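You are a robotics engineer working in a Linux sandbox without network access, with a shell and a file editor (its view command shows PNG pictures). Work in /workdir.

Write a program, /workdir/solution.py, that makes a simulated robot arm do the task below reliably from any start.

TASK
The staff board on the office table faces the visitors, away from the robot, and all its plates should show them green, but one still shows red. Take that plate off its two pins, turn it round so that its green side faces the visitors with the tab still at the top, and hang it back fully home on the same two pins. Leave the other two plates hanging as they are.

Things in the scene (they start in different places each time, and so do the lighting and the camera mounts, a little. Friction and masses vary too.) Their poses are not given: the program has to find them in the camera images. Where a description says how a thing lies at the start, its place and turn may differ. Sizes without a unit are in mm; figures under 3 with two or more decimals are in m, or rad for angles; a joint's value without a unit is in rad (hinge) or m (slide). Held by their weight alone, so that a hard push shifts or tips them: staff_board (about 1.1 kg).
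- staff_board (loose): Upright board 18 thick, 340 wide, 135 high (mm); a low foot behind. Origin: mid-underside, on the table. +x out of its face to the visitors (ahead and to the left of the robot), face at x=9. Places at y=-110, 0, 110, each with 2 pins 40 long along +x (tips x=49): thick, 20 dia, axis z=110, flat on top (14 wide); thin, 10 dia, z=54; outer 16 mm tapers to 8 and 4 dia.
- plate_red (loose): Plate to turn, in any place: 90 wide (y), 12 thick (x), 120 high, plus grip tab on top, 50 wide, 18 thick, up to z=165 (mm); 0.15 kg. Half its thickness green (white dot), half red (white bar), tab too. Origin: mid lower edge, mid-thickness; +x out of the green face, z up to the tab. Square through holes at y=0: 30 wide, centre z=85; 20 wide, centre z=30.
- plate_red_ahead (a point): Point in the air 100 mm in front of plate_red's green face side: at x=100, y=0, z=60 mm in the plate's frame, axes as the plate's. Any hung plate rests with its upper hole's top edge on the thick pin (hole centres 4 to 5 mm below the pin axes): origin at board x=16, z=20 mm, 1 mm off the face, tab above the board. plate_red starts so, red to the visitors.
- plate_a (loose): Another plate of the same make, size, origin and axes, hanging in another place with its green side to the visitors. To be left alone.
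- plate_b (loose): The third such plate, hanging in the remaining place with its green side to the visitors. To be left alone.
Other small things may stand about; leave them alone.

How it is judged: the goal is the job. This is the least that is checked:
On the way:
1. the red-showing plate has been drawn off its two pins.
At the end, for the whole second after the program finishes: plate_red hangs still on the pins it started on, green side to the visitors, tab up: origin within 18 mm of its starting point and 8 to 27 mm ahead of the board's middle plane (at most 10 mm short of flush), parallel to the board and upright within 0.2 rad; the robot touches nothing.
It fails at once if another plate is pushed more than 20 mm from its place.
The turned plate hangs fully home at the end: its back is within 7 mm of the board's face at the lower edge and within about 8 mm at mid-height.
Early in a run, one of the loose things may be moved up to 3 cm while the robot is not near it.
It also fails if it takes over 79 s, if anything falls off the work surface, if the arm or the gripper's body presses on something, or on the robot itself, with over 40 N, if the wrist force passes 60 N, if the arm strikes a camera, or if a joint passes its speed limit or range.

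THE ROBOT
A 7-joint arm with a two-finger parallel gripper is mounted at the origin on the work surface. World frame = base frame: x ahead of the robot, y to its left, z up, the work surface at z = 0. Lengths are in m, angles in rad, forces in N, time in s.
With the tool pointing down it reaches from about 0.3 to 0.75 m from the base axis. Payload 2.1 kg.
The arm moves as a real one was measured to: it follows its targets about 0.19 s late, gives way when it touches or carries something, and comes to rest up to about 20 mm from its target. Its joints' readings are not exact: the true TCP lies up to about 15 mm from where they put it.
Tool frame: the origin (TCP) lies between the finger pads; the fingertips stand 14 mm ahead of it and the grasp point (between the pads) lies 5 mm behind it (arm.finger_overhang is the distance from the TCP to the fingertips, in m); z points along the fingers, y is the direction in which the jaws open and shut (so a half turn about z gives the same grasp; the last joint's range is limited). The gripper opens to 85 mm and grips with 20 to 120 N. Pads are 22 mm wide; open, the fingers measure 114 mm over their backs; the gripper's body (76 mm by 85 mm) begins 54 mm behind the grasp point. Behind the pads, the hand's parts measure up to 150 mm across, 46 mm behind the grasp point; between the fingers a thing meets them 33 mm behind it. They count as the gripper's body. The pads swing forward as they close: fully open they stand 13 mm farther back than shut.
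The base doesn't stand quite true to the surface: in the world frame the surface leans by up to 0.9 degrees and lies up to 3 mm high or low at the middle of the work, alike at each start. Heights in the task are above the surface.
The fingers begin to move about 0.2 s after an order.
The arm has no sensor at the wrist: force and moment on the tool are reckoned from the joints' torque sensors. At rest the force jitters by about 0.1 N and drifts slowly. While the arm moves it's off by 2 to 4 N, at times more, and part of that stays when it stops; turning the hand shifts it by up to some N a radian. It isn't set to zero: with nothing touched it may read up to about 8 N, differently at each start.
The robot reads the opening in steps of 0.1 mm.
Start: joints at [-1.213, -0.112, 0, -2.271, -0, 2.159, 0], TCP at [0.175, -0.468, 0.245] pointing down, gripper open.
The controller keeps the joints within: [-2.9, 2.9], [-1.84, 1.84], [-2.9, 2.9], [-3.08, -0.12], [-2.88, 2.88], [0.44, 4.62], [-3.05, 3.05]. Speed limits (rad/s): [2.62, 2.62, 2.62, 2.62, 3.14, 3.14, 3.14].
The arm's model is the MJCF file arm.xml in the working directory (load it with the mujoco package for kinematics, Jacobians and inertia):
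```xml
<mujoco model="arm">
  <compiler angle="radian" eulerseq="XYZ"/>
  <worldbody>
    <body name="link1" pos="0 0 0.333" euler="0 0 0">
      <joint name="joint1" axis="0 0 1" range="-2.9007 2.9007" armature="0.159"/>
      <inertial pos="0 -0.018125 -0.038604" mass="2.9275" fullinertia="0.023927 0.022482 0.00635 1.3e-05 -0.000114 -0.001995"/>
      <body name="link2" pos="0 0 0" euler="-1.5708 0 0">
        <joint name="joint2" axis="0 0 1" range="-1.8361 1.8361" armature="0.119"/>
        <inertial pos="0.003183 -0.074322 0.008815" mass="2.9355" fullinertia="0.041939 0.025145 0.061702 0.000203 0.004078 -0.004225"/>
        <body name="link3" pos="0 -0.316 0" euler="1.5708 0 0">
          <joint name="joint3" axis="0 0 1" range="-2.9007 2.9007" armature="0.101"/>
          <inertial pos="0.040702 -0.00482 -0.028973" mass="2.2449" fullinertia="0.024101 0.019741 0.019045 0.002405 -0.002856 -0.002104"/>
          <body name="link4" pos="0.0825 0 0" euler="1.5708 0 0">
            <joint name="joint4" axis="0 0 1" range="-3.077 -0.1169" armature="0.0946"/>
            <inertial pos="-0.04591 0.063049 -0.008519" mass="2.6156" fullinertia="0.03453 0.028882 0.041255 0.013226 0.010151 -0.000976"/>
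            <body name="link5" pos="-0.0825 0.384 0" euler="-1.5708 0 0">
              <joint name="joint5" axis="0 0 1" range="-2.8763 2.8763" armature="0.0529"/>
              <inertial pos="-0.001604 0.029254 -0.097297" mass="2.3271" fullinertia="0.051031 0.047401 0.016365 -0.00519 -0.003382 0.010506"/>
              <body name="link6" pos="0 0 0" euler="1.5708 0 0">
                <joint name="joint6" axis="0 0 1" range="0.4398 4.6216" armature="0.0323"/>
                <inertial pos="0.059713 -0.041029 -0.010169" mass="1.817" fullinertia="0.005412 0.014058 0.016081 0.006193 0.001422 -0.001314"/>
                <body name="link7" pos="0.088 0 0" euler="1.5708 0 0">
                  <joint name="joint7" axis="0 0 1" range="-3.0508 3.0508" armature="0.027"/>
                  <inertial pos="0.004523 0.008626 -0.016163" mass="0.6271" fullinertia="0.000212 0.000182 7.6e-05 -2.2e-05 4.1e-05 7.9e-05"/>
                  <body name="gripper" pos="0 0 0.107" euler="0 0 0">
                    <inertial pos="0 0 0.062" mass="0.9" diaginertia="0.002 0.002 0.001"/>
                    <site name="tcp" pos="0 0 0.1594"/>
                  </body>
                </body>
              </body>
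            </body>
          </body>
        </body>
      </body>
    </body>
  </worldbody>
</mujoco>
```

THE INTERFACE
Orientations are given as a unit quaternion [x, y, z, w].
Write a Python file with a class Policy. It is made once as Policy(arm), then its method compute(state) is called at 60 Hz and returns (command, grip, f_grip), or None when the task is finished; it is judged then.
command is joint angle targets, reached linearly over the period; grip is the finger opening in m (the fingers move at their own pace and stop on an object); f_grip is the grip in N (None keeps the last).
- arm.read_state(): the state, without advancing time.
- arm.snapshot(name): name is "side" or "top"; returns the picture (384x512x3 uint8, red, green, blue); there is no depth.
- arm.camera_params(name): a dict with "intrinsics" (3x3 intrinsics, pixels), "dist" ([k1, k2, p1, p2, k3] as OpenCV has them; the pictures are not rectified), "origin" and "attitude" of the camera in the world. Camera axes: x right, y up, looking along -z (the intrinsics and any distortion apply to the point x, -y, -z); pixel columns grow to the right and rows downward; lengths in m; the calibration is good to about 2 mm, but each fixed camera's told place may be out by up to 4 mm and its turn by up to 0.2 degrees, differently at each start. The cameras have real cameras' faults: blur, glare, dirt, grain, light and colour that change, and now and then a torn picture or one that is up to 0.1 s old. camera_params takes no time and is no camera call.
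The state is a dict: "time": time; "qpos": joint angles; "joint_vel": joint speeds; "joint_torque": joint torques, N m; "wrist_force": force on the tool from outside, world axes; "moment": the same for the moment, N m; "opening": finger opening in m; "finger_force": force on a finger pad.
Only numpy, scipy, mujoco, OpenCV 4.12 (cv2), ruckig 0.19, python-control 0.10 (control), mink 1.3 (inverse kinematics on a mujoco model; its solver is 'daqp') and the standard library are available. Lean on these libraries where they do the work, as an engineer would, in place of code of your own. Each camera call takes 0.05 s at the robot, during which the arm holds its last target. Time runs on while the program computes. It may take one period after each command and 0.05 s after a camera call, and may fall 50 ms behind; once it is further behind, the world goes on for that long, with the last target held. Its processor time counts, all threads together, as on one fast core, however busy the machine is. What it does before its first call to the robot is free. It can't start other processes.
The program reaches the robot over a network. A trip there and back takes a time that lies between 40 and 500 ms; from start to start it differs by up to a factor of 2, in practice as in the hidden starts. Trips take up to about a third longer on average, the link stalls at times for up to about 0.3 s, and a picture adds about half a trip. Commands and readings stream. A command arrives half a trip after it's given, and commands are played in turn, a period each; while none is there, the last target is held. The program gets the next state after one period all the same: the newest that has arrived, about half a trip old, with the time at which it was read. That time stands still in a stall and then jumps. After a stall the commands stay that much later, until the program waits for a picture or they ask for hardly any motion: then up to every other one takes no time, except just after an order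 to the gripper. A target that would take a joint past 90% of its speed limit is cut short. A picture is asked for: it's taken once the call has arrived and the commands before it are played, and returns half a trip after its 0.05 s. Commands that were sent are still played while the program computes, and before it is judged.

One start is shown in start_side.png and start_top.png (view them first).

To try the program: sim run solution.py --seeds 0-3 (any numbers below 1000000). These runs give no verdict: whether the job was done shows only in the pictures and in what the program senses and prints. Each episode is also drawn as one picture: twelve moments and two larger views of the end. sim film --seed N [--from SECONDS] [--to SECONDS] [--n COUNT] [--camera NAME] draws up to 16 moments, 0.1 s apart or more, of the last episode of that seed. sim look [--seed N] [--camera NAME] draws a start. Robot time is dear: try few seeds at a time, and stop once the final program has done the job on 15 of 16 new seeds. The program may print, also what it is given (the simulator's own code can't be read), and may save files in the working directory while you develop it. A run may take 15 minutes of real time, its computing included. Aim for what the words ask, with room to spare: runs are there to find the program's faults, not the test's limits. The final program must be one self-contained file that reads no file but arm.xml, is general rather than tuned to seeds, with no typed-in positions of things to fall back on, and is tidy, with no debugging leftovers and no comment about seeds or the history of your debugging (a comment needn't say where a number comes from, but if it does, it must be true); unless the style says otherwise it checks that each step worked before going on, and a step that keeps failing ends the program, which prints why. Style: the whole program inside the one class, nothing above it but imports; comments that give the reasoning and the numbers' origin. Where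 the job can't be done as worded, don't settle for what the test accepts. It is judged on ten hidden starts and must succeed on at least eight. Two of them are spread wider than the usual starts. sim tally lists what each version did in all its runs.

View /workdir/start_side.png

View /workdir/start_top.png

```bash
cd /workdir; ls -la; sim --help; sim run --help; sim look --help; sim film --help; nproc; python -V
```

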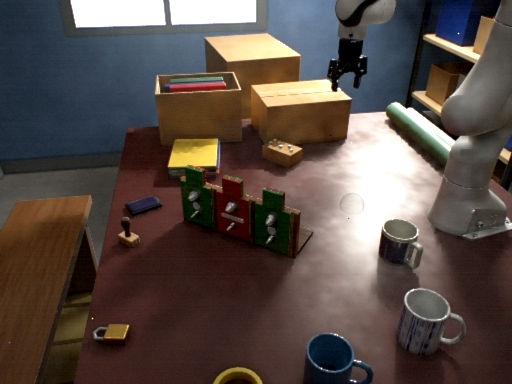

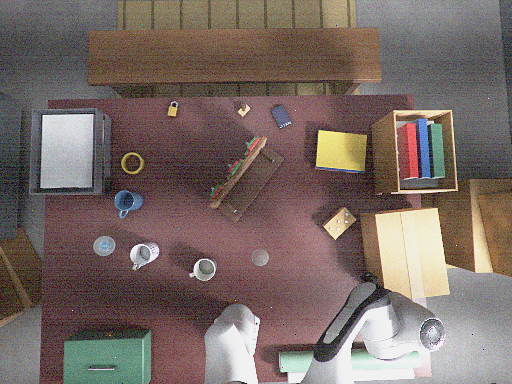

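```text
total 740
drwxr-xr-x  3 agent agent   4096 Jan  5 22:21 .
drwxr-xr-x 23 root  root    4096 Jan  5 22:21 ..
-rw-r--r--  1 agent agent   2519 Jan  1  1970 arm.xml
drwxr-xr-x  2 agent agent   4096 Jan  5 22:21 pics
-rw-r--r--  1 agent agent 268646 Jan  1  1970 start_side.png
-rw-r--r--  1 agent agent 470173 Jan  1  1970 start_top.png
usage: sim [-h] {run,look,film,tally} ...

positional arguments:
  {run,look,film,tally}

options:
  -h, --help            show this help message and exit
usage: sim run [-h] [--seeds SEEDS] [--film] program

positional arguments:
  program

options:
  -h, --help     show this help message and exit
  --seeds SEEDS
  --film
usage: sim look [-h] [--seed SEED] [--camera CAMERA]

options:
  -h, --help       show this help message and exit
  --seed SEED
  --camera CAMERA
usage: sim film [-h] [--seed SEED] [--from START] [--to STOP] [--n N]
                [--camera CAMERA]

options:
  -h, --help       show this help message and exit
  --seed SEED
  --from START
  --to STOP
  --n N
  --camera CAMERA
4
Python 3.13.15
```

```bash
cd /workdir; mkdir -p d; cat > grab.py <<'E'
import numpy as np, pickle, time, os
class Policy:
    def __init__(s, arm):
        s.arm=arm
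    def compute(s, st):
        a=s.arm
        d={'st':st,'cam':{n:a.camera_params(n) for n in('side','top')},'im':{'side':[],'top':[]}}
        for i in range(3):
            for n in('side','top'):
                d['im'][n].append(a.snapshot(n)); print(a.read_state()['time'])
        print(st,d['cam'],a.finger_overhang,[x for x in dir(a) if x[0]!='_'])
        k='%.5f'%d['cam']['side']['origin'][0]
        print('KEY',k)
        pickle.dump(d,open('d/g_%s.pkl'%k,'wb'))
        return None
E
sim run grab.py --seeds 0-3; ls d pics; sim look --seed 4
```

```text
seed 0: ran (3.45 s)
  peaks (forces smoothed over 0.04 s; joint_speed as a share of its limit): {'wrist_N': 0.06, 'joint_speed': 0.0}
  printed:
    0.2667
    0.6167
    0.9833
    1.35
    1.7
    2.05
    {'time': 0.0, 'qpos': array([-1.21301233e+00, -1.05614291e-01,  2.36805571e-05, -2.27448687e+00,
           -3.02886667e-07,  2.15861096e+00,  2.33618328e-05]), 'joint_vel': array([-0.00235077, -0.00092668, -0.00219191, -0.00067656,  0.00081182,
            0.00358136,  0.00020527]), 'joint_torque': array([ -1.56840473, -30.18065088,  -1.65315662,  26.52651984,
             0.40213304,   3.58250996,   0.11472326]), 'wrist_force': array([ 1.99009336,  2.4972174 , -4.09814132]), 'moment': array([ 0.38403835, -0.13396136,  0.10216054]), 'finger_force': 0.0, 'opening': 0.08542799999999999} {'side': {'intrinsics': array([[428.84,   0.  , 255.5 ],
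           [  0.  , 428.84, 191.5 ],
           [  0.  ,   0.  ,   1.  ]]), 'dist': array([0., 0., 0., 0., 0.]), 'origin': array([0.69665247, 0.84685694, 0.70513235]), 'attitude': array([0.04238199, 0.47206659, 0.87854752, 0.05925505])}, 'top': {'intrinsics': array([[293.384,   0.   , 256.524],
           [  0.   , 293.432, 185.292],
           [  0.   ,   0.   ,   1.   ]]), 'dist': array([-3.283e-02,  3.659e-02, -2.300e-04,  3.000e-05, -1.260e-02]), 'origin': array([ 0.47193565, -0.10609458,  1.21309239]), 'attitude': array([-0.0254344 ,  0.01970746,  0.70892877, -0.70454574])}} 0.014 ['PlanningError', 'camera_params', 'finger_overhang', 'read_state', 'snapshot']
    KEY 0.69665
seed 1: ran (3.07 s)
  peaks (forces smoothed over 0.04 s; joint_speed as a share of its limit): {'wrist_N': 0.06, 'joint_speed': 0.0}
  printed:
    0.2083
    0.5
    0.8083
    1.0917
    1.3833
    1.6917
    {'time': 0.0, 'qpos': array([-1.21299737e+00, -1.05600582e-01,  2.81969114e-06, -2.27450176e+00,
            3.92268724e-06,  2.15865053e+00, -6.20460534e-06]), 'joint_vel': array([-1.99640719e-03, -2.67196314e-05,  2.43147479e-03,  1.41984517e-03,
            1.11601449e-03,  1.74193003e-03,  8.99536556e-04]), 'joint_torque': array([ 5.03199783e-01, -2.86676312e+01,  4.08212129e-01,  2.36339525e+01,
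            7.12985018e-01,  2.48785306e+00, -1.16657687e-02]), 'wrist_force': array([ 0.00505513, -3.32733213, -1.08230304]), 'moment': array([ 0.00139174, -0.00984835, -0.01057877]), 'finger_force': 0.0, 'opening': 0.08542799999999999} {'side': {'intrinsics': array([[428.84,   0.  , 255.5 ],
           [  0.  , 428.84, 191.5 ],
           [  0.  ,   0.  ,   1.  ]]), 'dist': array([0., 0., 0., 0., 0.]), 'origin': array([0.69617519, 0.86124255, 0.71946413]), 'attitude': array([0.03294424, 0.46874685, 0.87911226, 0.07970387])}, 'top': {'intrinsics': array([[293.384,   0.   , 256.524],
           [  0.   , 293.432, 185.292],
           [  0.   ,   0.   ,   1.   ]]), 'dist': array([-3.283e-02,  3.659e-02, -2.300e-04,  3.000e-05, -1.260e-02]), 'origin': array([ 0.45692201, -0.09651782,  1.23585509]), 'attitude': array([-0.02980402,  0.02220526,  0.71387653, -0.69928459])}} 0.014 ['PlanningError', 'camera_params', 'finger_overhang', 'read_state', 'snapshot']
    KEY 0.69618
seed 2: ran (4.03 s)
  peaks (forces smoothed over 0.04 s; joint_speed as a share of its limit): {'wrist_N': 0.06, 'joint_speed': 0.0}
  printed:
    0.3167
    0.7583
    1.2
    1.6667
    2.1167
    2.6083
    {'time': 0.0, 'qpos': array([-1.21297724e+00, -1.05600070e-01,  1.24403509e-05, -2.27448827e+00,
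           -1.23517305e-05,  2.15866253e+00,  3.76429608e-06]), 'joint_vel': array([ 0.00158317,  0.00094015,  0.00126729, -0.00244324,  0.00081686,
            0.00050544,  0.00015045]), 'joint_torque': array([  0.03520749, -29.82123281,  -0.03714288,  25.52327281,
             0.44795753,   3.00209396,   0.03465779]), 'wrist_force': array([-0.16066462, -0.48959625, -3.76884624]), 'moment': array([ 0.09483487, -0.28006   ,  0.02890758]), 'finger_force': 0.0, 'opening': 0.08542799999999999} {'side': {'intrinsics': array([[428.84,   0.  , 255.5 ],
           [  0.  , 428.84, 191.5 ],
           [  0.  ,   0.  ,   1.  ]]), 'dist': array([0., 0., 0., 0., 0.]), 'origin': array([0.6919131 , 0.86371453, 0.74089801]), 'attitude': array([0.03348595, 0.46476925, 0.88298132, 0.05667654])}, 'top': {'intrinsics': array([[293.384,   0.   , 256.524],
           [  0.   , 293.432, 185.292],
           [  0.   ,   0.   ,   1.   ]]), 'dist': array([-3.283e-02,  3.659e-02, -2.300e-04,  3.000e-05, -1.260e-02]), 'origin': array([ 0.46660075, -0.07863962,  1.23911177]), 'attitude': array([ 0.01881024, -0.02944554, -0.70118606,  0.71212165])}} 0.014 ['PlanningError', 'camera_params', 'finger_overhang', 'read_state', 'snapshot']
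    KEY 0.69191
seed 3: ran (3.13 s)
  peaks (forces smoothed over 0.04 s; joint_speed as a share of its limit): {'wrist_N': 0.06, 'joint_speed': 0.0}
  printed:
    0.2167
    0.5167
    0.825
    1.1333
    1.4417
    1.7417
    {'time': 0.0, 'qpos': array([-1.21299175e+00, -1.05602762e-01, -2.50004433e-06, -2.27448997e+00,
            2.40551529e-05,  2.15864265e+00,  8.48111606e-06]), 'joint_vel': array([ 0.00031823,  0.00141842, -0.00066319, -0.00187901, -0.00035718,
           -0.00157198, -0.00016557]), 'joint_torque': array([ -0.94279024, -27.18930528,  -1.04772216,  23.2915534 ,
             0.55952143,   2.57548637,   0.0660741 ]), 'wrist_force': array([1.46651336, 0.62273562, 1.36481207]), 'moment': array([-0.01664605, -0.10998786,  0.05167876]), 'finger_force': 0.0, 'opening': 0.08542799999999999} {'side': {'intrinsics': array([[428.84,   0.  , 255.5 ],
           [  0.  , 428.84, 191.5 ],
           [  0.  ,   0.  ,   1.  ]]), 'dist': array([0., 0., 0., 0., 0.]), 'origin': array([0.67624346, 0.86879535, 0.70513414]), 'attitude': array([0.0387758 , 0.48310961, 0.87263873, 0.06002656])}, 'top': {'intrinsics': array([[293.384,   0.   , 256.524],
           [  0.   , 293.432, 185.292],
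           [  0.   ,   0.   ,   1.   ]]), 'dist': array([-3.283e-02,  3.659e-02, -2.300e-04,  3.000e-05, -1.260e-02]), 'origin': array([ 0.47986421, -0.09557551,  1.24025346]), 'attitude': array([ 0.02140082, -0.00628856, -0.69878006,  0.71498873])}} 0.014 ['PlanningError', 'camera_params', 'finger_overhang', 'read_state', 'snapshot']
    KEY 0.67624
4 run
d:
g_0.67624.pkl
g_0.69191.pkl
g_0.69618.pkl
g_0.69665.pkl

pics:
picture: /workdir/pics/look_1.png
```

```bash
cd /workdir; for s in $(seq 5 22); do sim look --seed $s >/dev/null; done; ls pics; python -c "
import pickle,glob,cv2,numpy as np
print(cv2.imread('pics/look_1.png').shape)
rows=[]
for f in sorted(glob.glob('d/g_*')):
    d=pickle.load(open(f,'rb'))
    a=d['im']['side'][0][130:290,140:360]; b=d['im']['top'][0][100:260,140:360]
    rows.append(cv2.resize(np.hstack([a,b]),None,fx=3,fy=3,interpolation=cv2.INTER_CUBIC))
cv2.imwrite('v.png',np.vstack(rows)[...,::-1])"
```

View /workdir/v.png

View /workdir/pics/look_1.png

```text
look_1.png
look_10.png
look_11.png
look_12.png
look_13.png
look_14.png
look_15.png
look_16.png
look_17.png
look_18.png
look_19.png
look_2.png
look_3.png
look_4.png
look_5.png
look_6.png
look_7.png
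look_8.png
look_9.png
(384, 512, 3)
```

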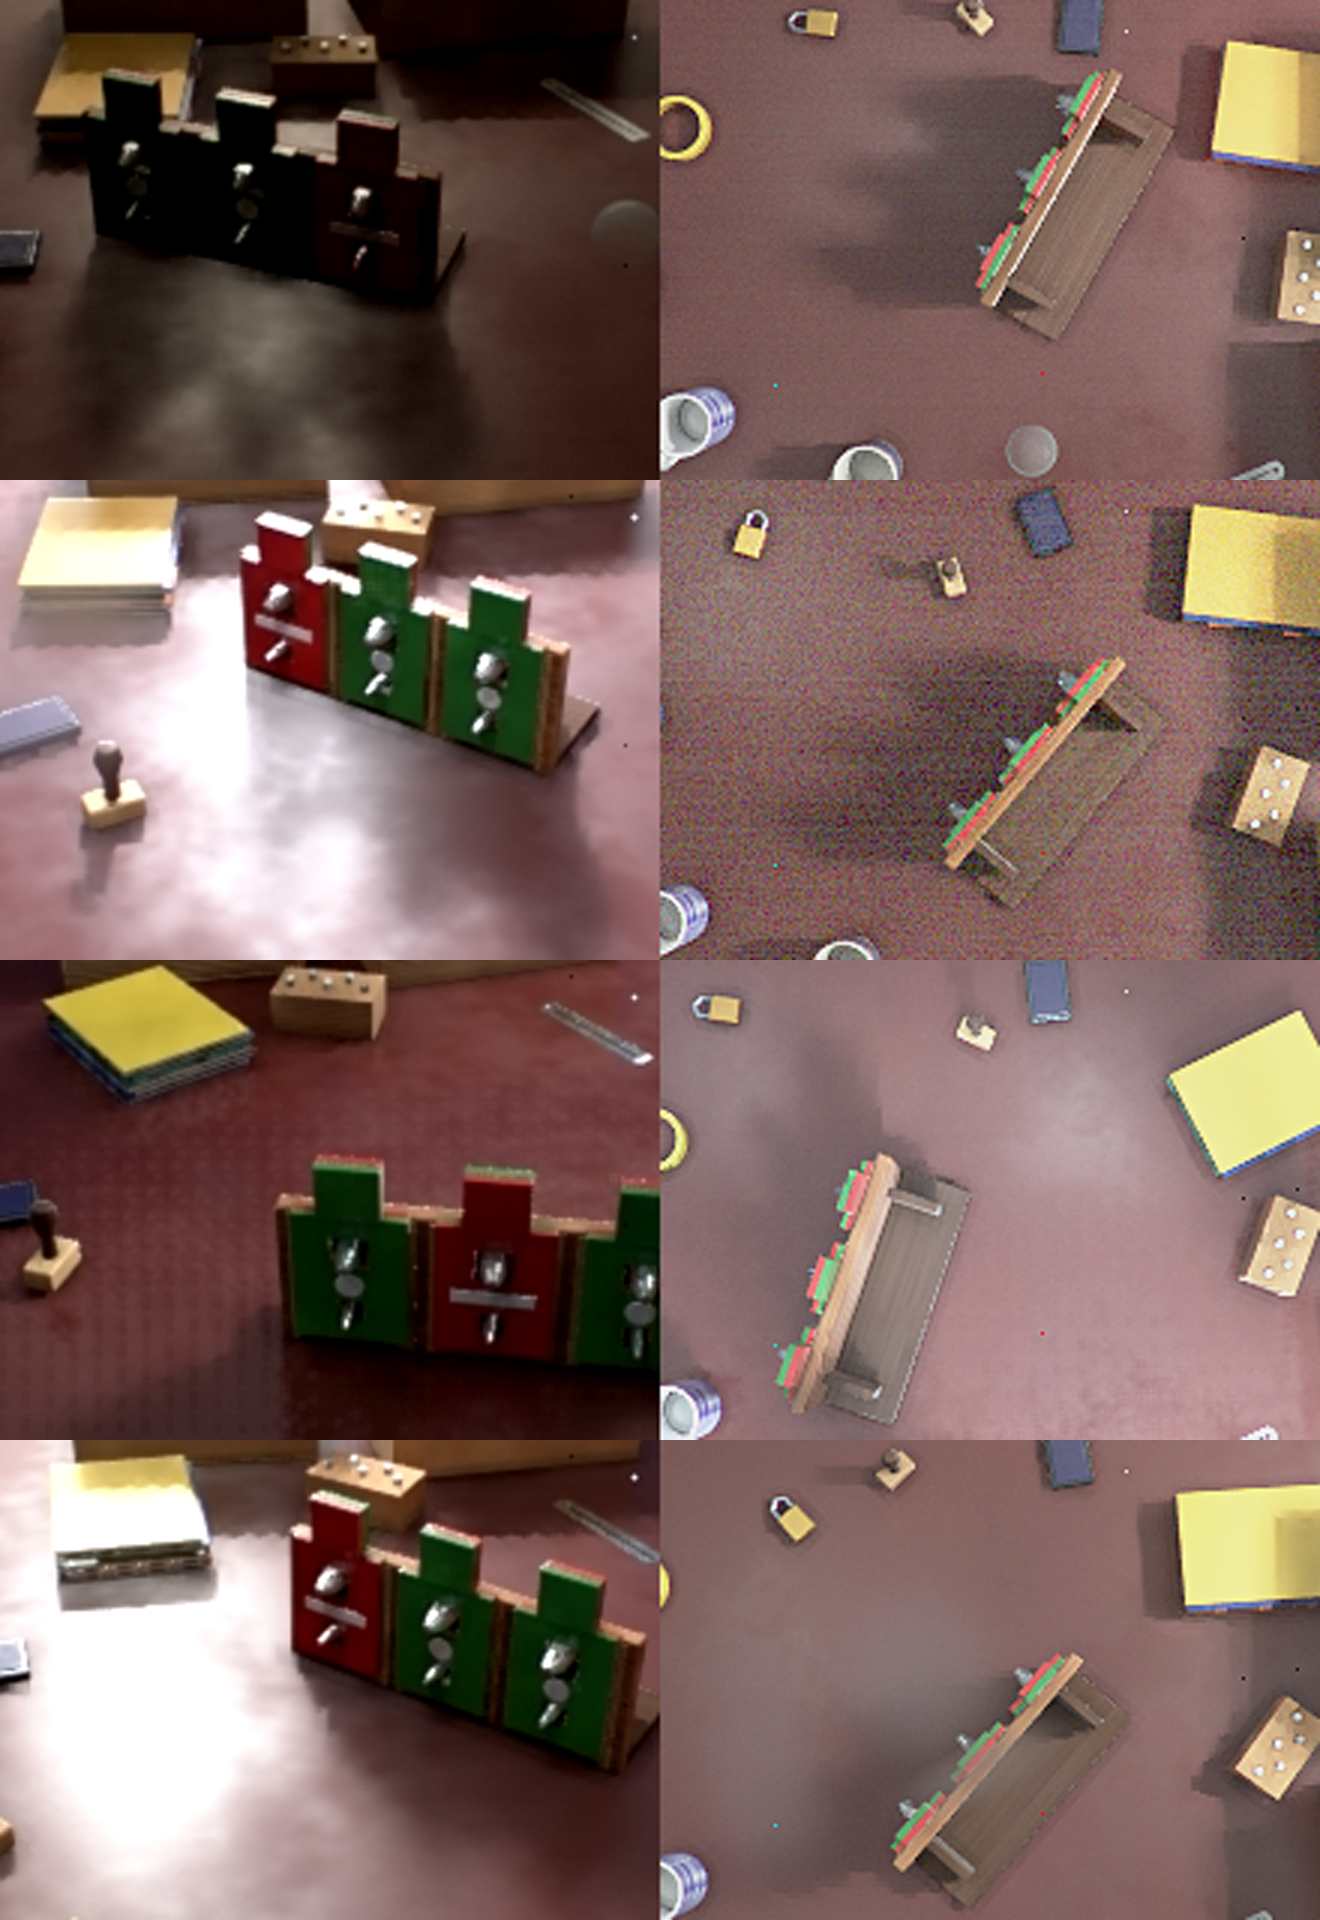

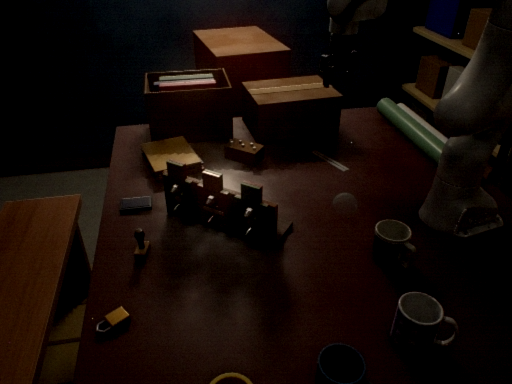

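```bash
cd /workdir; for s in $(seq 4 22); do sim look --seed $s --camera top >/dev/null; done; python -c "
import cv2,numpy as np
S=[cv2.imread('pics/look_%d.png'%i)[110:330,100:420] for i in range(1,20)];S.append(S[0]*0)
cv2.imwrite('v.png',np.vstack([np.hstack(S[i:i+5]) for i in range(0,20,5)]))
S=[cv2.resize(cv2.imread('pics/look_%d.png'%i)[85:285,110:330],None,fx=1.6,fy=1.6) for i in range(20,39)];S.append(S[0]*0)
cv2.imwrite('v2.png',np.vstack([np.hstack(S[i:i+5]) for i in range(0,20,5)]))"
```

View /workdir/v.png

View /workdir/v2.png

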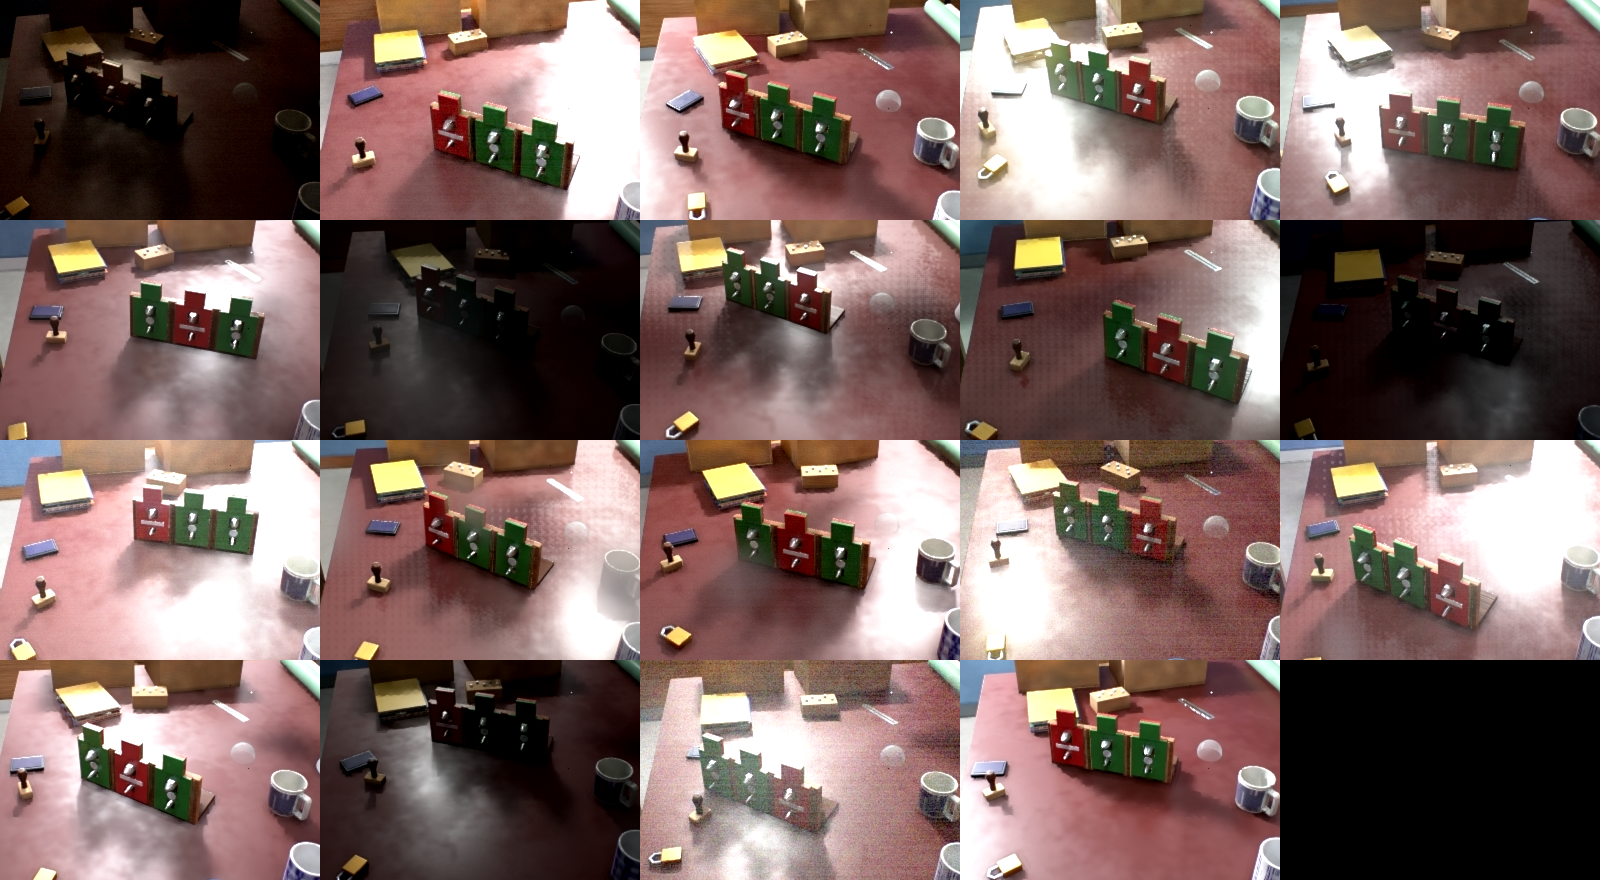

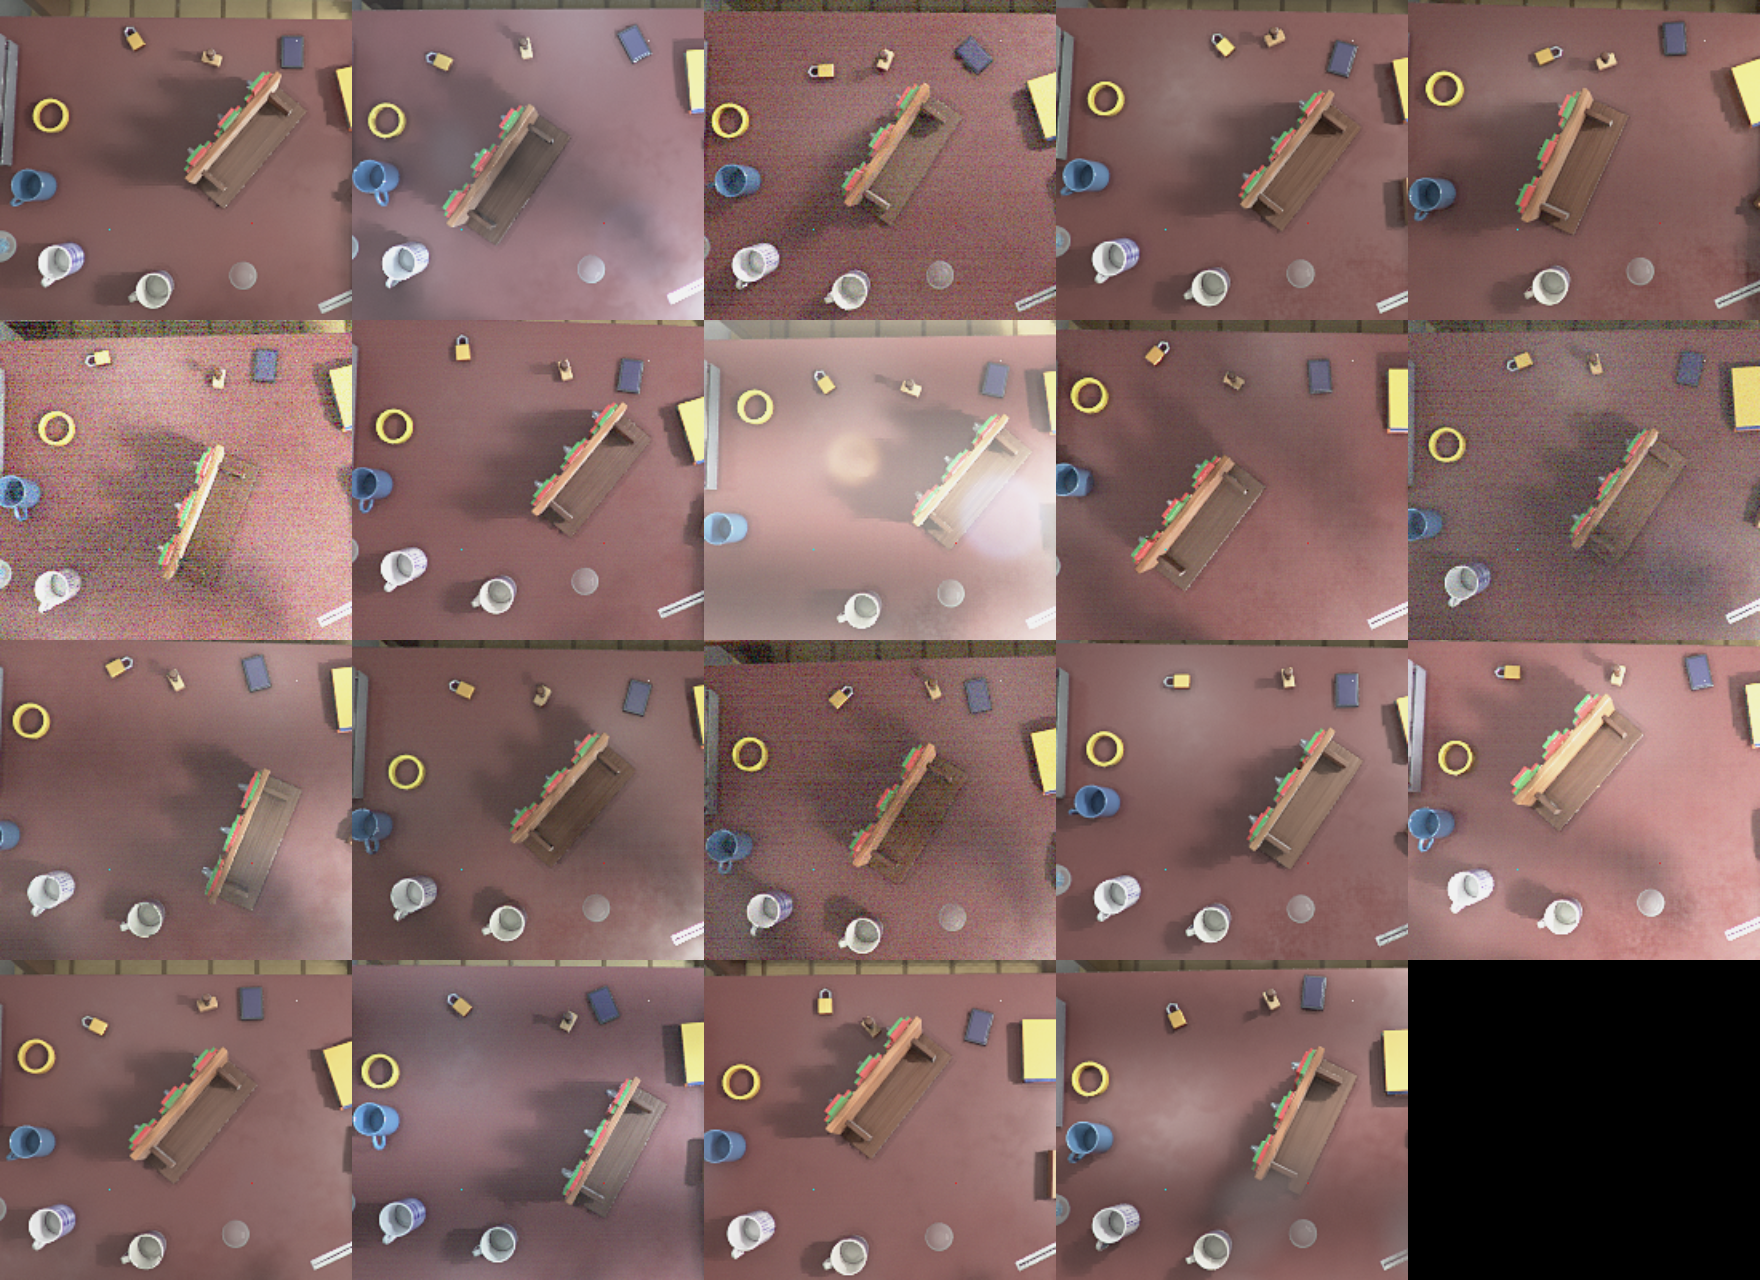

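```bash
cd /workdir; cat > vis.py <<'E'
import cv2, numpy as np
from scipy.spatial.transform import Rotation as Rot
class V:
    PLACES=(-0.110,0.0,0.110); SUB=5
    GREEN,RED,WOOD,BLACK=1,4,7,10
    WHITE,PIN,HOLE=13,14,15
    def setcam(self,cams):
        self.cams={}
        for n,c in cams.items():
            R=np.diag([1.,-1,-1])@Rot.from_quat(c['attitude']).as_matrix().T
            self.cams[n]=dict(o=np.array(c['origin']),r=cv2.Rodrigues(R)[0],t=-R@c['origin'],K=c['intrinsics'],d=c['dist'])
    def project(self,name,pts):
        c=self.cams[name]
        p=np.asarray(pts,float)@cv2.Rodrigues(c['r'])[0].T+c['t']
        x,y=p[...,0]/p[...,2],p[...,1]/p[...,2]
        k1,k2,p1,p2,k3=c['d']; r=x*x+y*y; g=1+r*(k1+r*(k2+r*k3))
        u=x*g+2*p1*x*y+p2*(r+2*x*x); v=y*g+p1*(r+2*y*y)+2*p2*x*y
        K=c['K']
        return np.stack([K[0,0]*u+K[0,2],K[1,1]*v+K[1,2]],-1)
    def coarse(self,img):
        step=0.003
        xs,ys=np.arange(0.2,0.9,step),np.arange(-0.45,0.45,step)
        X,Y=np.meshgrid(xs,ys,indexing='ij')
        uv=self.project('top',np.stack([X,Y,np.full_like(X,0.185)],-1)).astype(np.float32)
        plan=cv2.remap(img[...,1]-img[...,0],uv,None,cv2.INTER_LINEAR)
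        plan=cv2.GaussianBlur(plan,(0,0),0.7)-cv2.GaussianBlur(plan,(0,0),4)
        g=np.arange(-55,56)*step; A,B=np.meshgrid(g,g,indexing='ij')
        found=[]
        g=np.arange(-11,12)*step; A,B=np.meshgrid(g,g,indexing='ij')
        for yaw in np.radians(np.arange(-20,121,2)):
            c,s=np.cos(yaw),np.sin(yaw); x,y=c*A+s*B,-s*A+c*B
            k=np.sin(np.pi*np.clip(x/0.009,-1,1))*np.clip((0.0265-abs(y))/step,0,1)
            r=cv2.filter2D(plan,-1,(k/abs(k).sum()).astype(np.float32))
            t=[cv2.warpAffine(r,np.array([[1,0,-c*p/step],[0,1,s*p/step]]),r.shape[::-1]) for p in self.PLACES]
            for red in range(3):
                u=[-v if i==red else v for i,v in enumerate(t)]
                sc=np.minimum(np.minimum(u[0],u[1]),u[2])+(u[0]+u[1]+u[2])/3
                _,m,_,(j,i)=cv2.minMaxLoc(sc)
                found.append((m,red,xs[i],ys[j],yaw))
        return [max(f for f in found if f[1]==r) for r in range(3)]
if __name__=='__main__':
    import pickle,glob,time
    v=V()
    for f in sorted(glob.glob('d/g_*')):
        d=pickle.load(open(f,'rb')); v.setcam(d['cam']);t=time.process_time()
        print(np.round(sorted(v.coarse(d['im']['top'][0].astype(np.float32)))[::-1][:2],3).ravel(),time.process_time()-t)
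    for i in range(20,39):
        print(i-16,np.round(sorted(v.coarse(cv2.imread('pics/look_%d.png'%i)[...,::-1].astype(np.float32)))[::-1][:2],3).ravel().tolist())
E
python -c "
import numpy as np;np.set_printoptions(suppress=True,linewidth=150);exec(open('vis.py').read())"
python -c "
import cv2,numpy as np
S=[cv2.imread('pics/look_%d.png'%i)[0:270,140:400] for i in (1,7,10,17)]
S=[cv2.resize((255*(s/255.)**.4).astype(np.uint8),None,fx=3,fy=3,interpolation=cv2.INTER_CUBIC) for s in S]
cv2.imwrite('v.png',np.vstack([np.hstack(S[:2]),np.hstack(S[2:])]))"
```

View /workdir/v.png

```text
[125.893   2.      0.62   -0.105   1.082  74.177   0.      0.623  -0.108   1.187] 0.292318693
[119.252   0.      0.521  -0.114   0.873  72.817   2.      0.527  -0.117   0.803] 0.3078990880000001
[119.902   1.      0.467   0.144   1.222  60.447   2.      0.473   0.15    1.187] 0.28793533000000004
[89.861  0.     0.476 -0.06   0.838 62.946  2.     0.476 -0.06   0.768] 0.297049726
4 [103.041, 1.0, 0.632, -0.081, 0.873, 50.14, 0.0, 0.641, -0.078, 0.908]
5 [112.409, 0.0, 0.542, 0.138, 0.977, 58.837, 2.0, 0.542, 0.135, 0.873]
6 [113.237, 0.0, 0.59, 0.036, 0.977, 68.195, 2.0, 0.593, 0.033, 0.873]
7 [127.741, 2.0, 0.578, -0.075, 0.908, 71.775, 0.0, 0.578, -0.075, 1.012]
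8 [104.301, 0.0, 0.566, 0.117, 1.117, 62.43, 2.0, 0.563, 0.117, 1.012]
9 [110.366, 1.0, 0.473, 0.015, 1.187, 47.315, 2.0, 0.488, 0.018, 1.117]
10 [126.561, 0.0, 0.605, -0.072, 0.873, 70.848, 2.0, 0.605, -0.072, 0.768]
11 [62.277, 2.0, 0.578, -0.135, 0.873, 37.644, 0.0, 0.569, -0.129, 0.942]
12 [120.042, 1.0, 0.476, 0.165, 0.908, 58.548, 0.0, 0.482, 0.171, 0.942]
13 [95.098, 1.0, 0.53, -0.018, 0.942, 53.227, 2.0, 0.539, -0.015, 0.908]
14 [100.955, 0.0, 0.467, -0.093, 1.152, 63.077, 2.0, 0.467, -0.093, 1.082]
15 [103.166, 0.0, 0.584, -0.024, 0.838, 59.183, 2.0, 0.584, -0.024, 0.733]
16 [103.942, 1.0, 0.545, 0.021, 1.012, 54.022, 0.0, 0.545, 0.03, 1.047]
17 [130.122, 2.0, 0.581, -0.09, 0.977, 73.104, 0.0, 0.575, -0.087, 1.082]
18 [88.224, 2.0, 0.674, 0.102, 0.873, 56.029, 0.0, 0.665, 0.105, 0.977]
19 [112.262, 1.0, 0.593, 0.042, 0.873, 59.3, 0.0, 0.596, 0.051, 0.908]
20 [122.303, 0.0, 0.5, -0.12, 1.047, 71.209, 2.0, 0.506, -0.123, 0.977]
21 [113.558, 2.0, 0.662, 0.063, 0.908, 63.332, 0.0, 0.656, 0.066, 1.012]
22 [134.249, 0.0, 0.569, -0.081, 1.117, 76.245, 2.0, 0.569, -0.081, 1.012]
```

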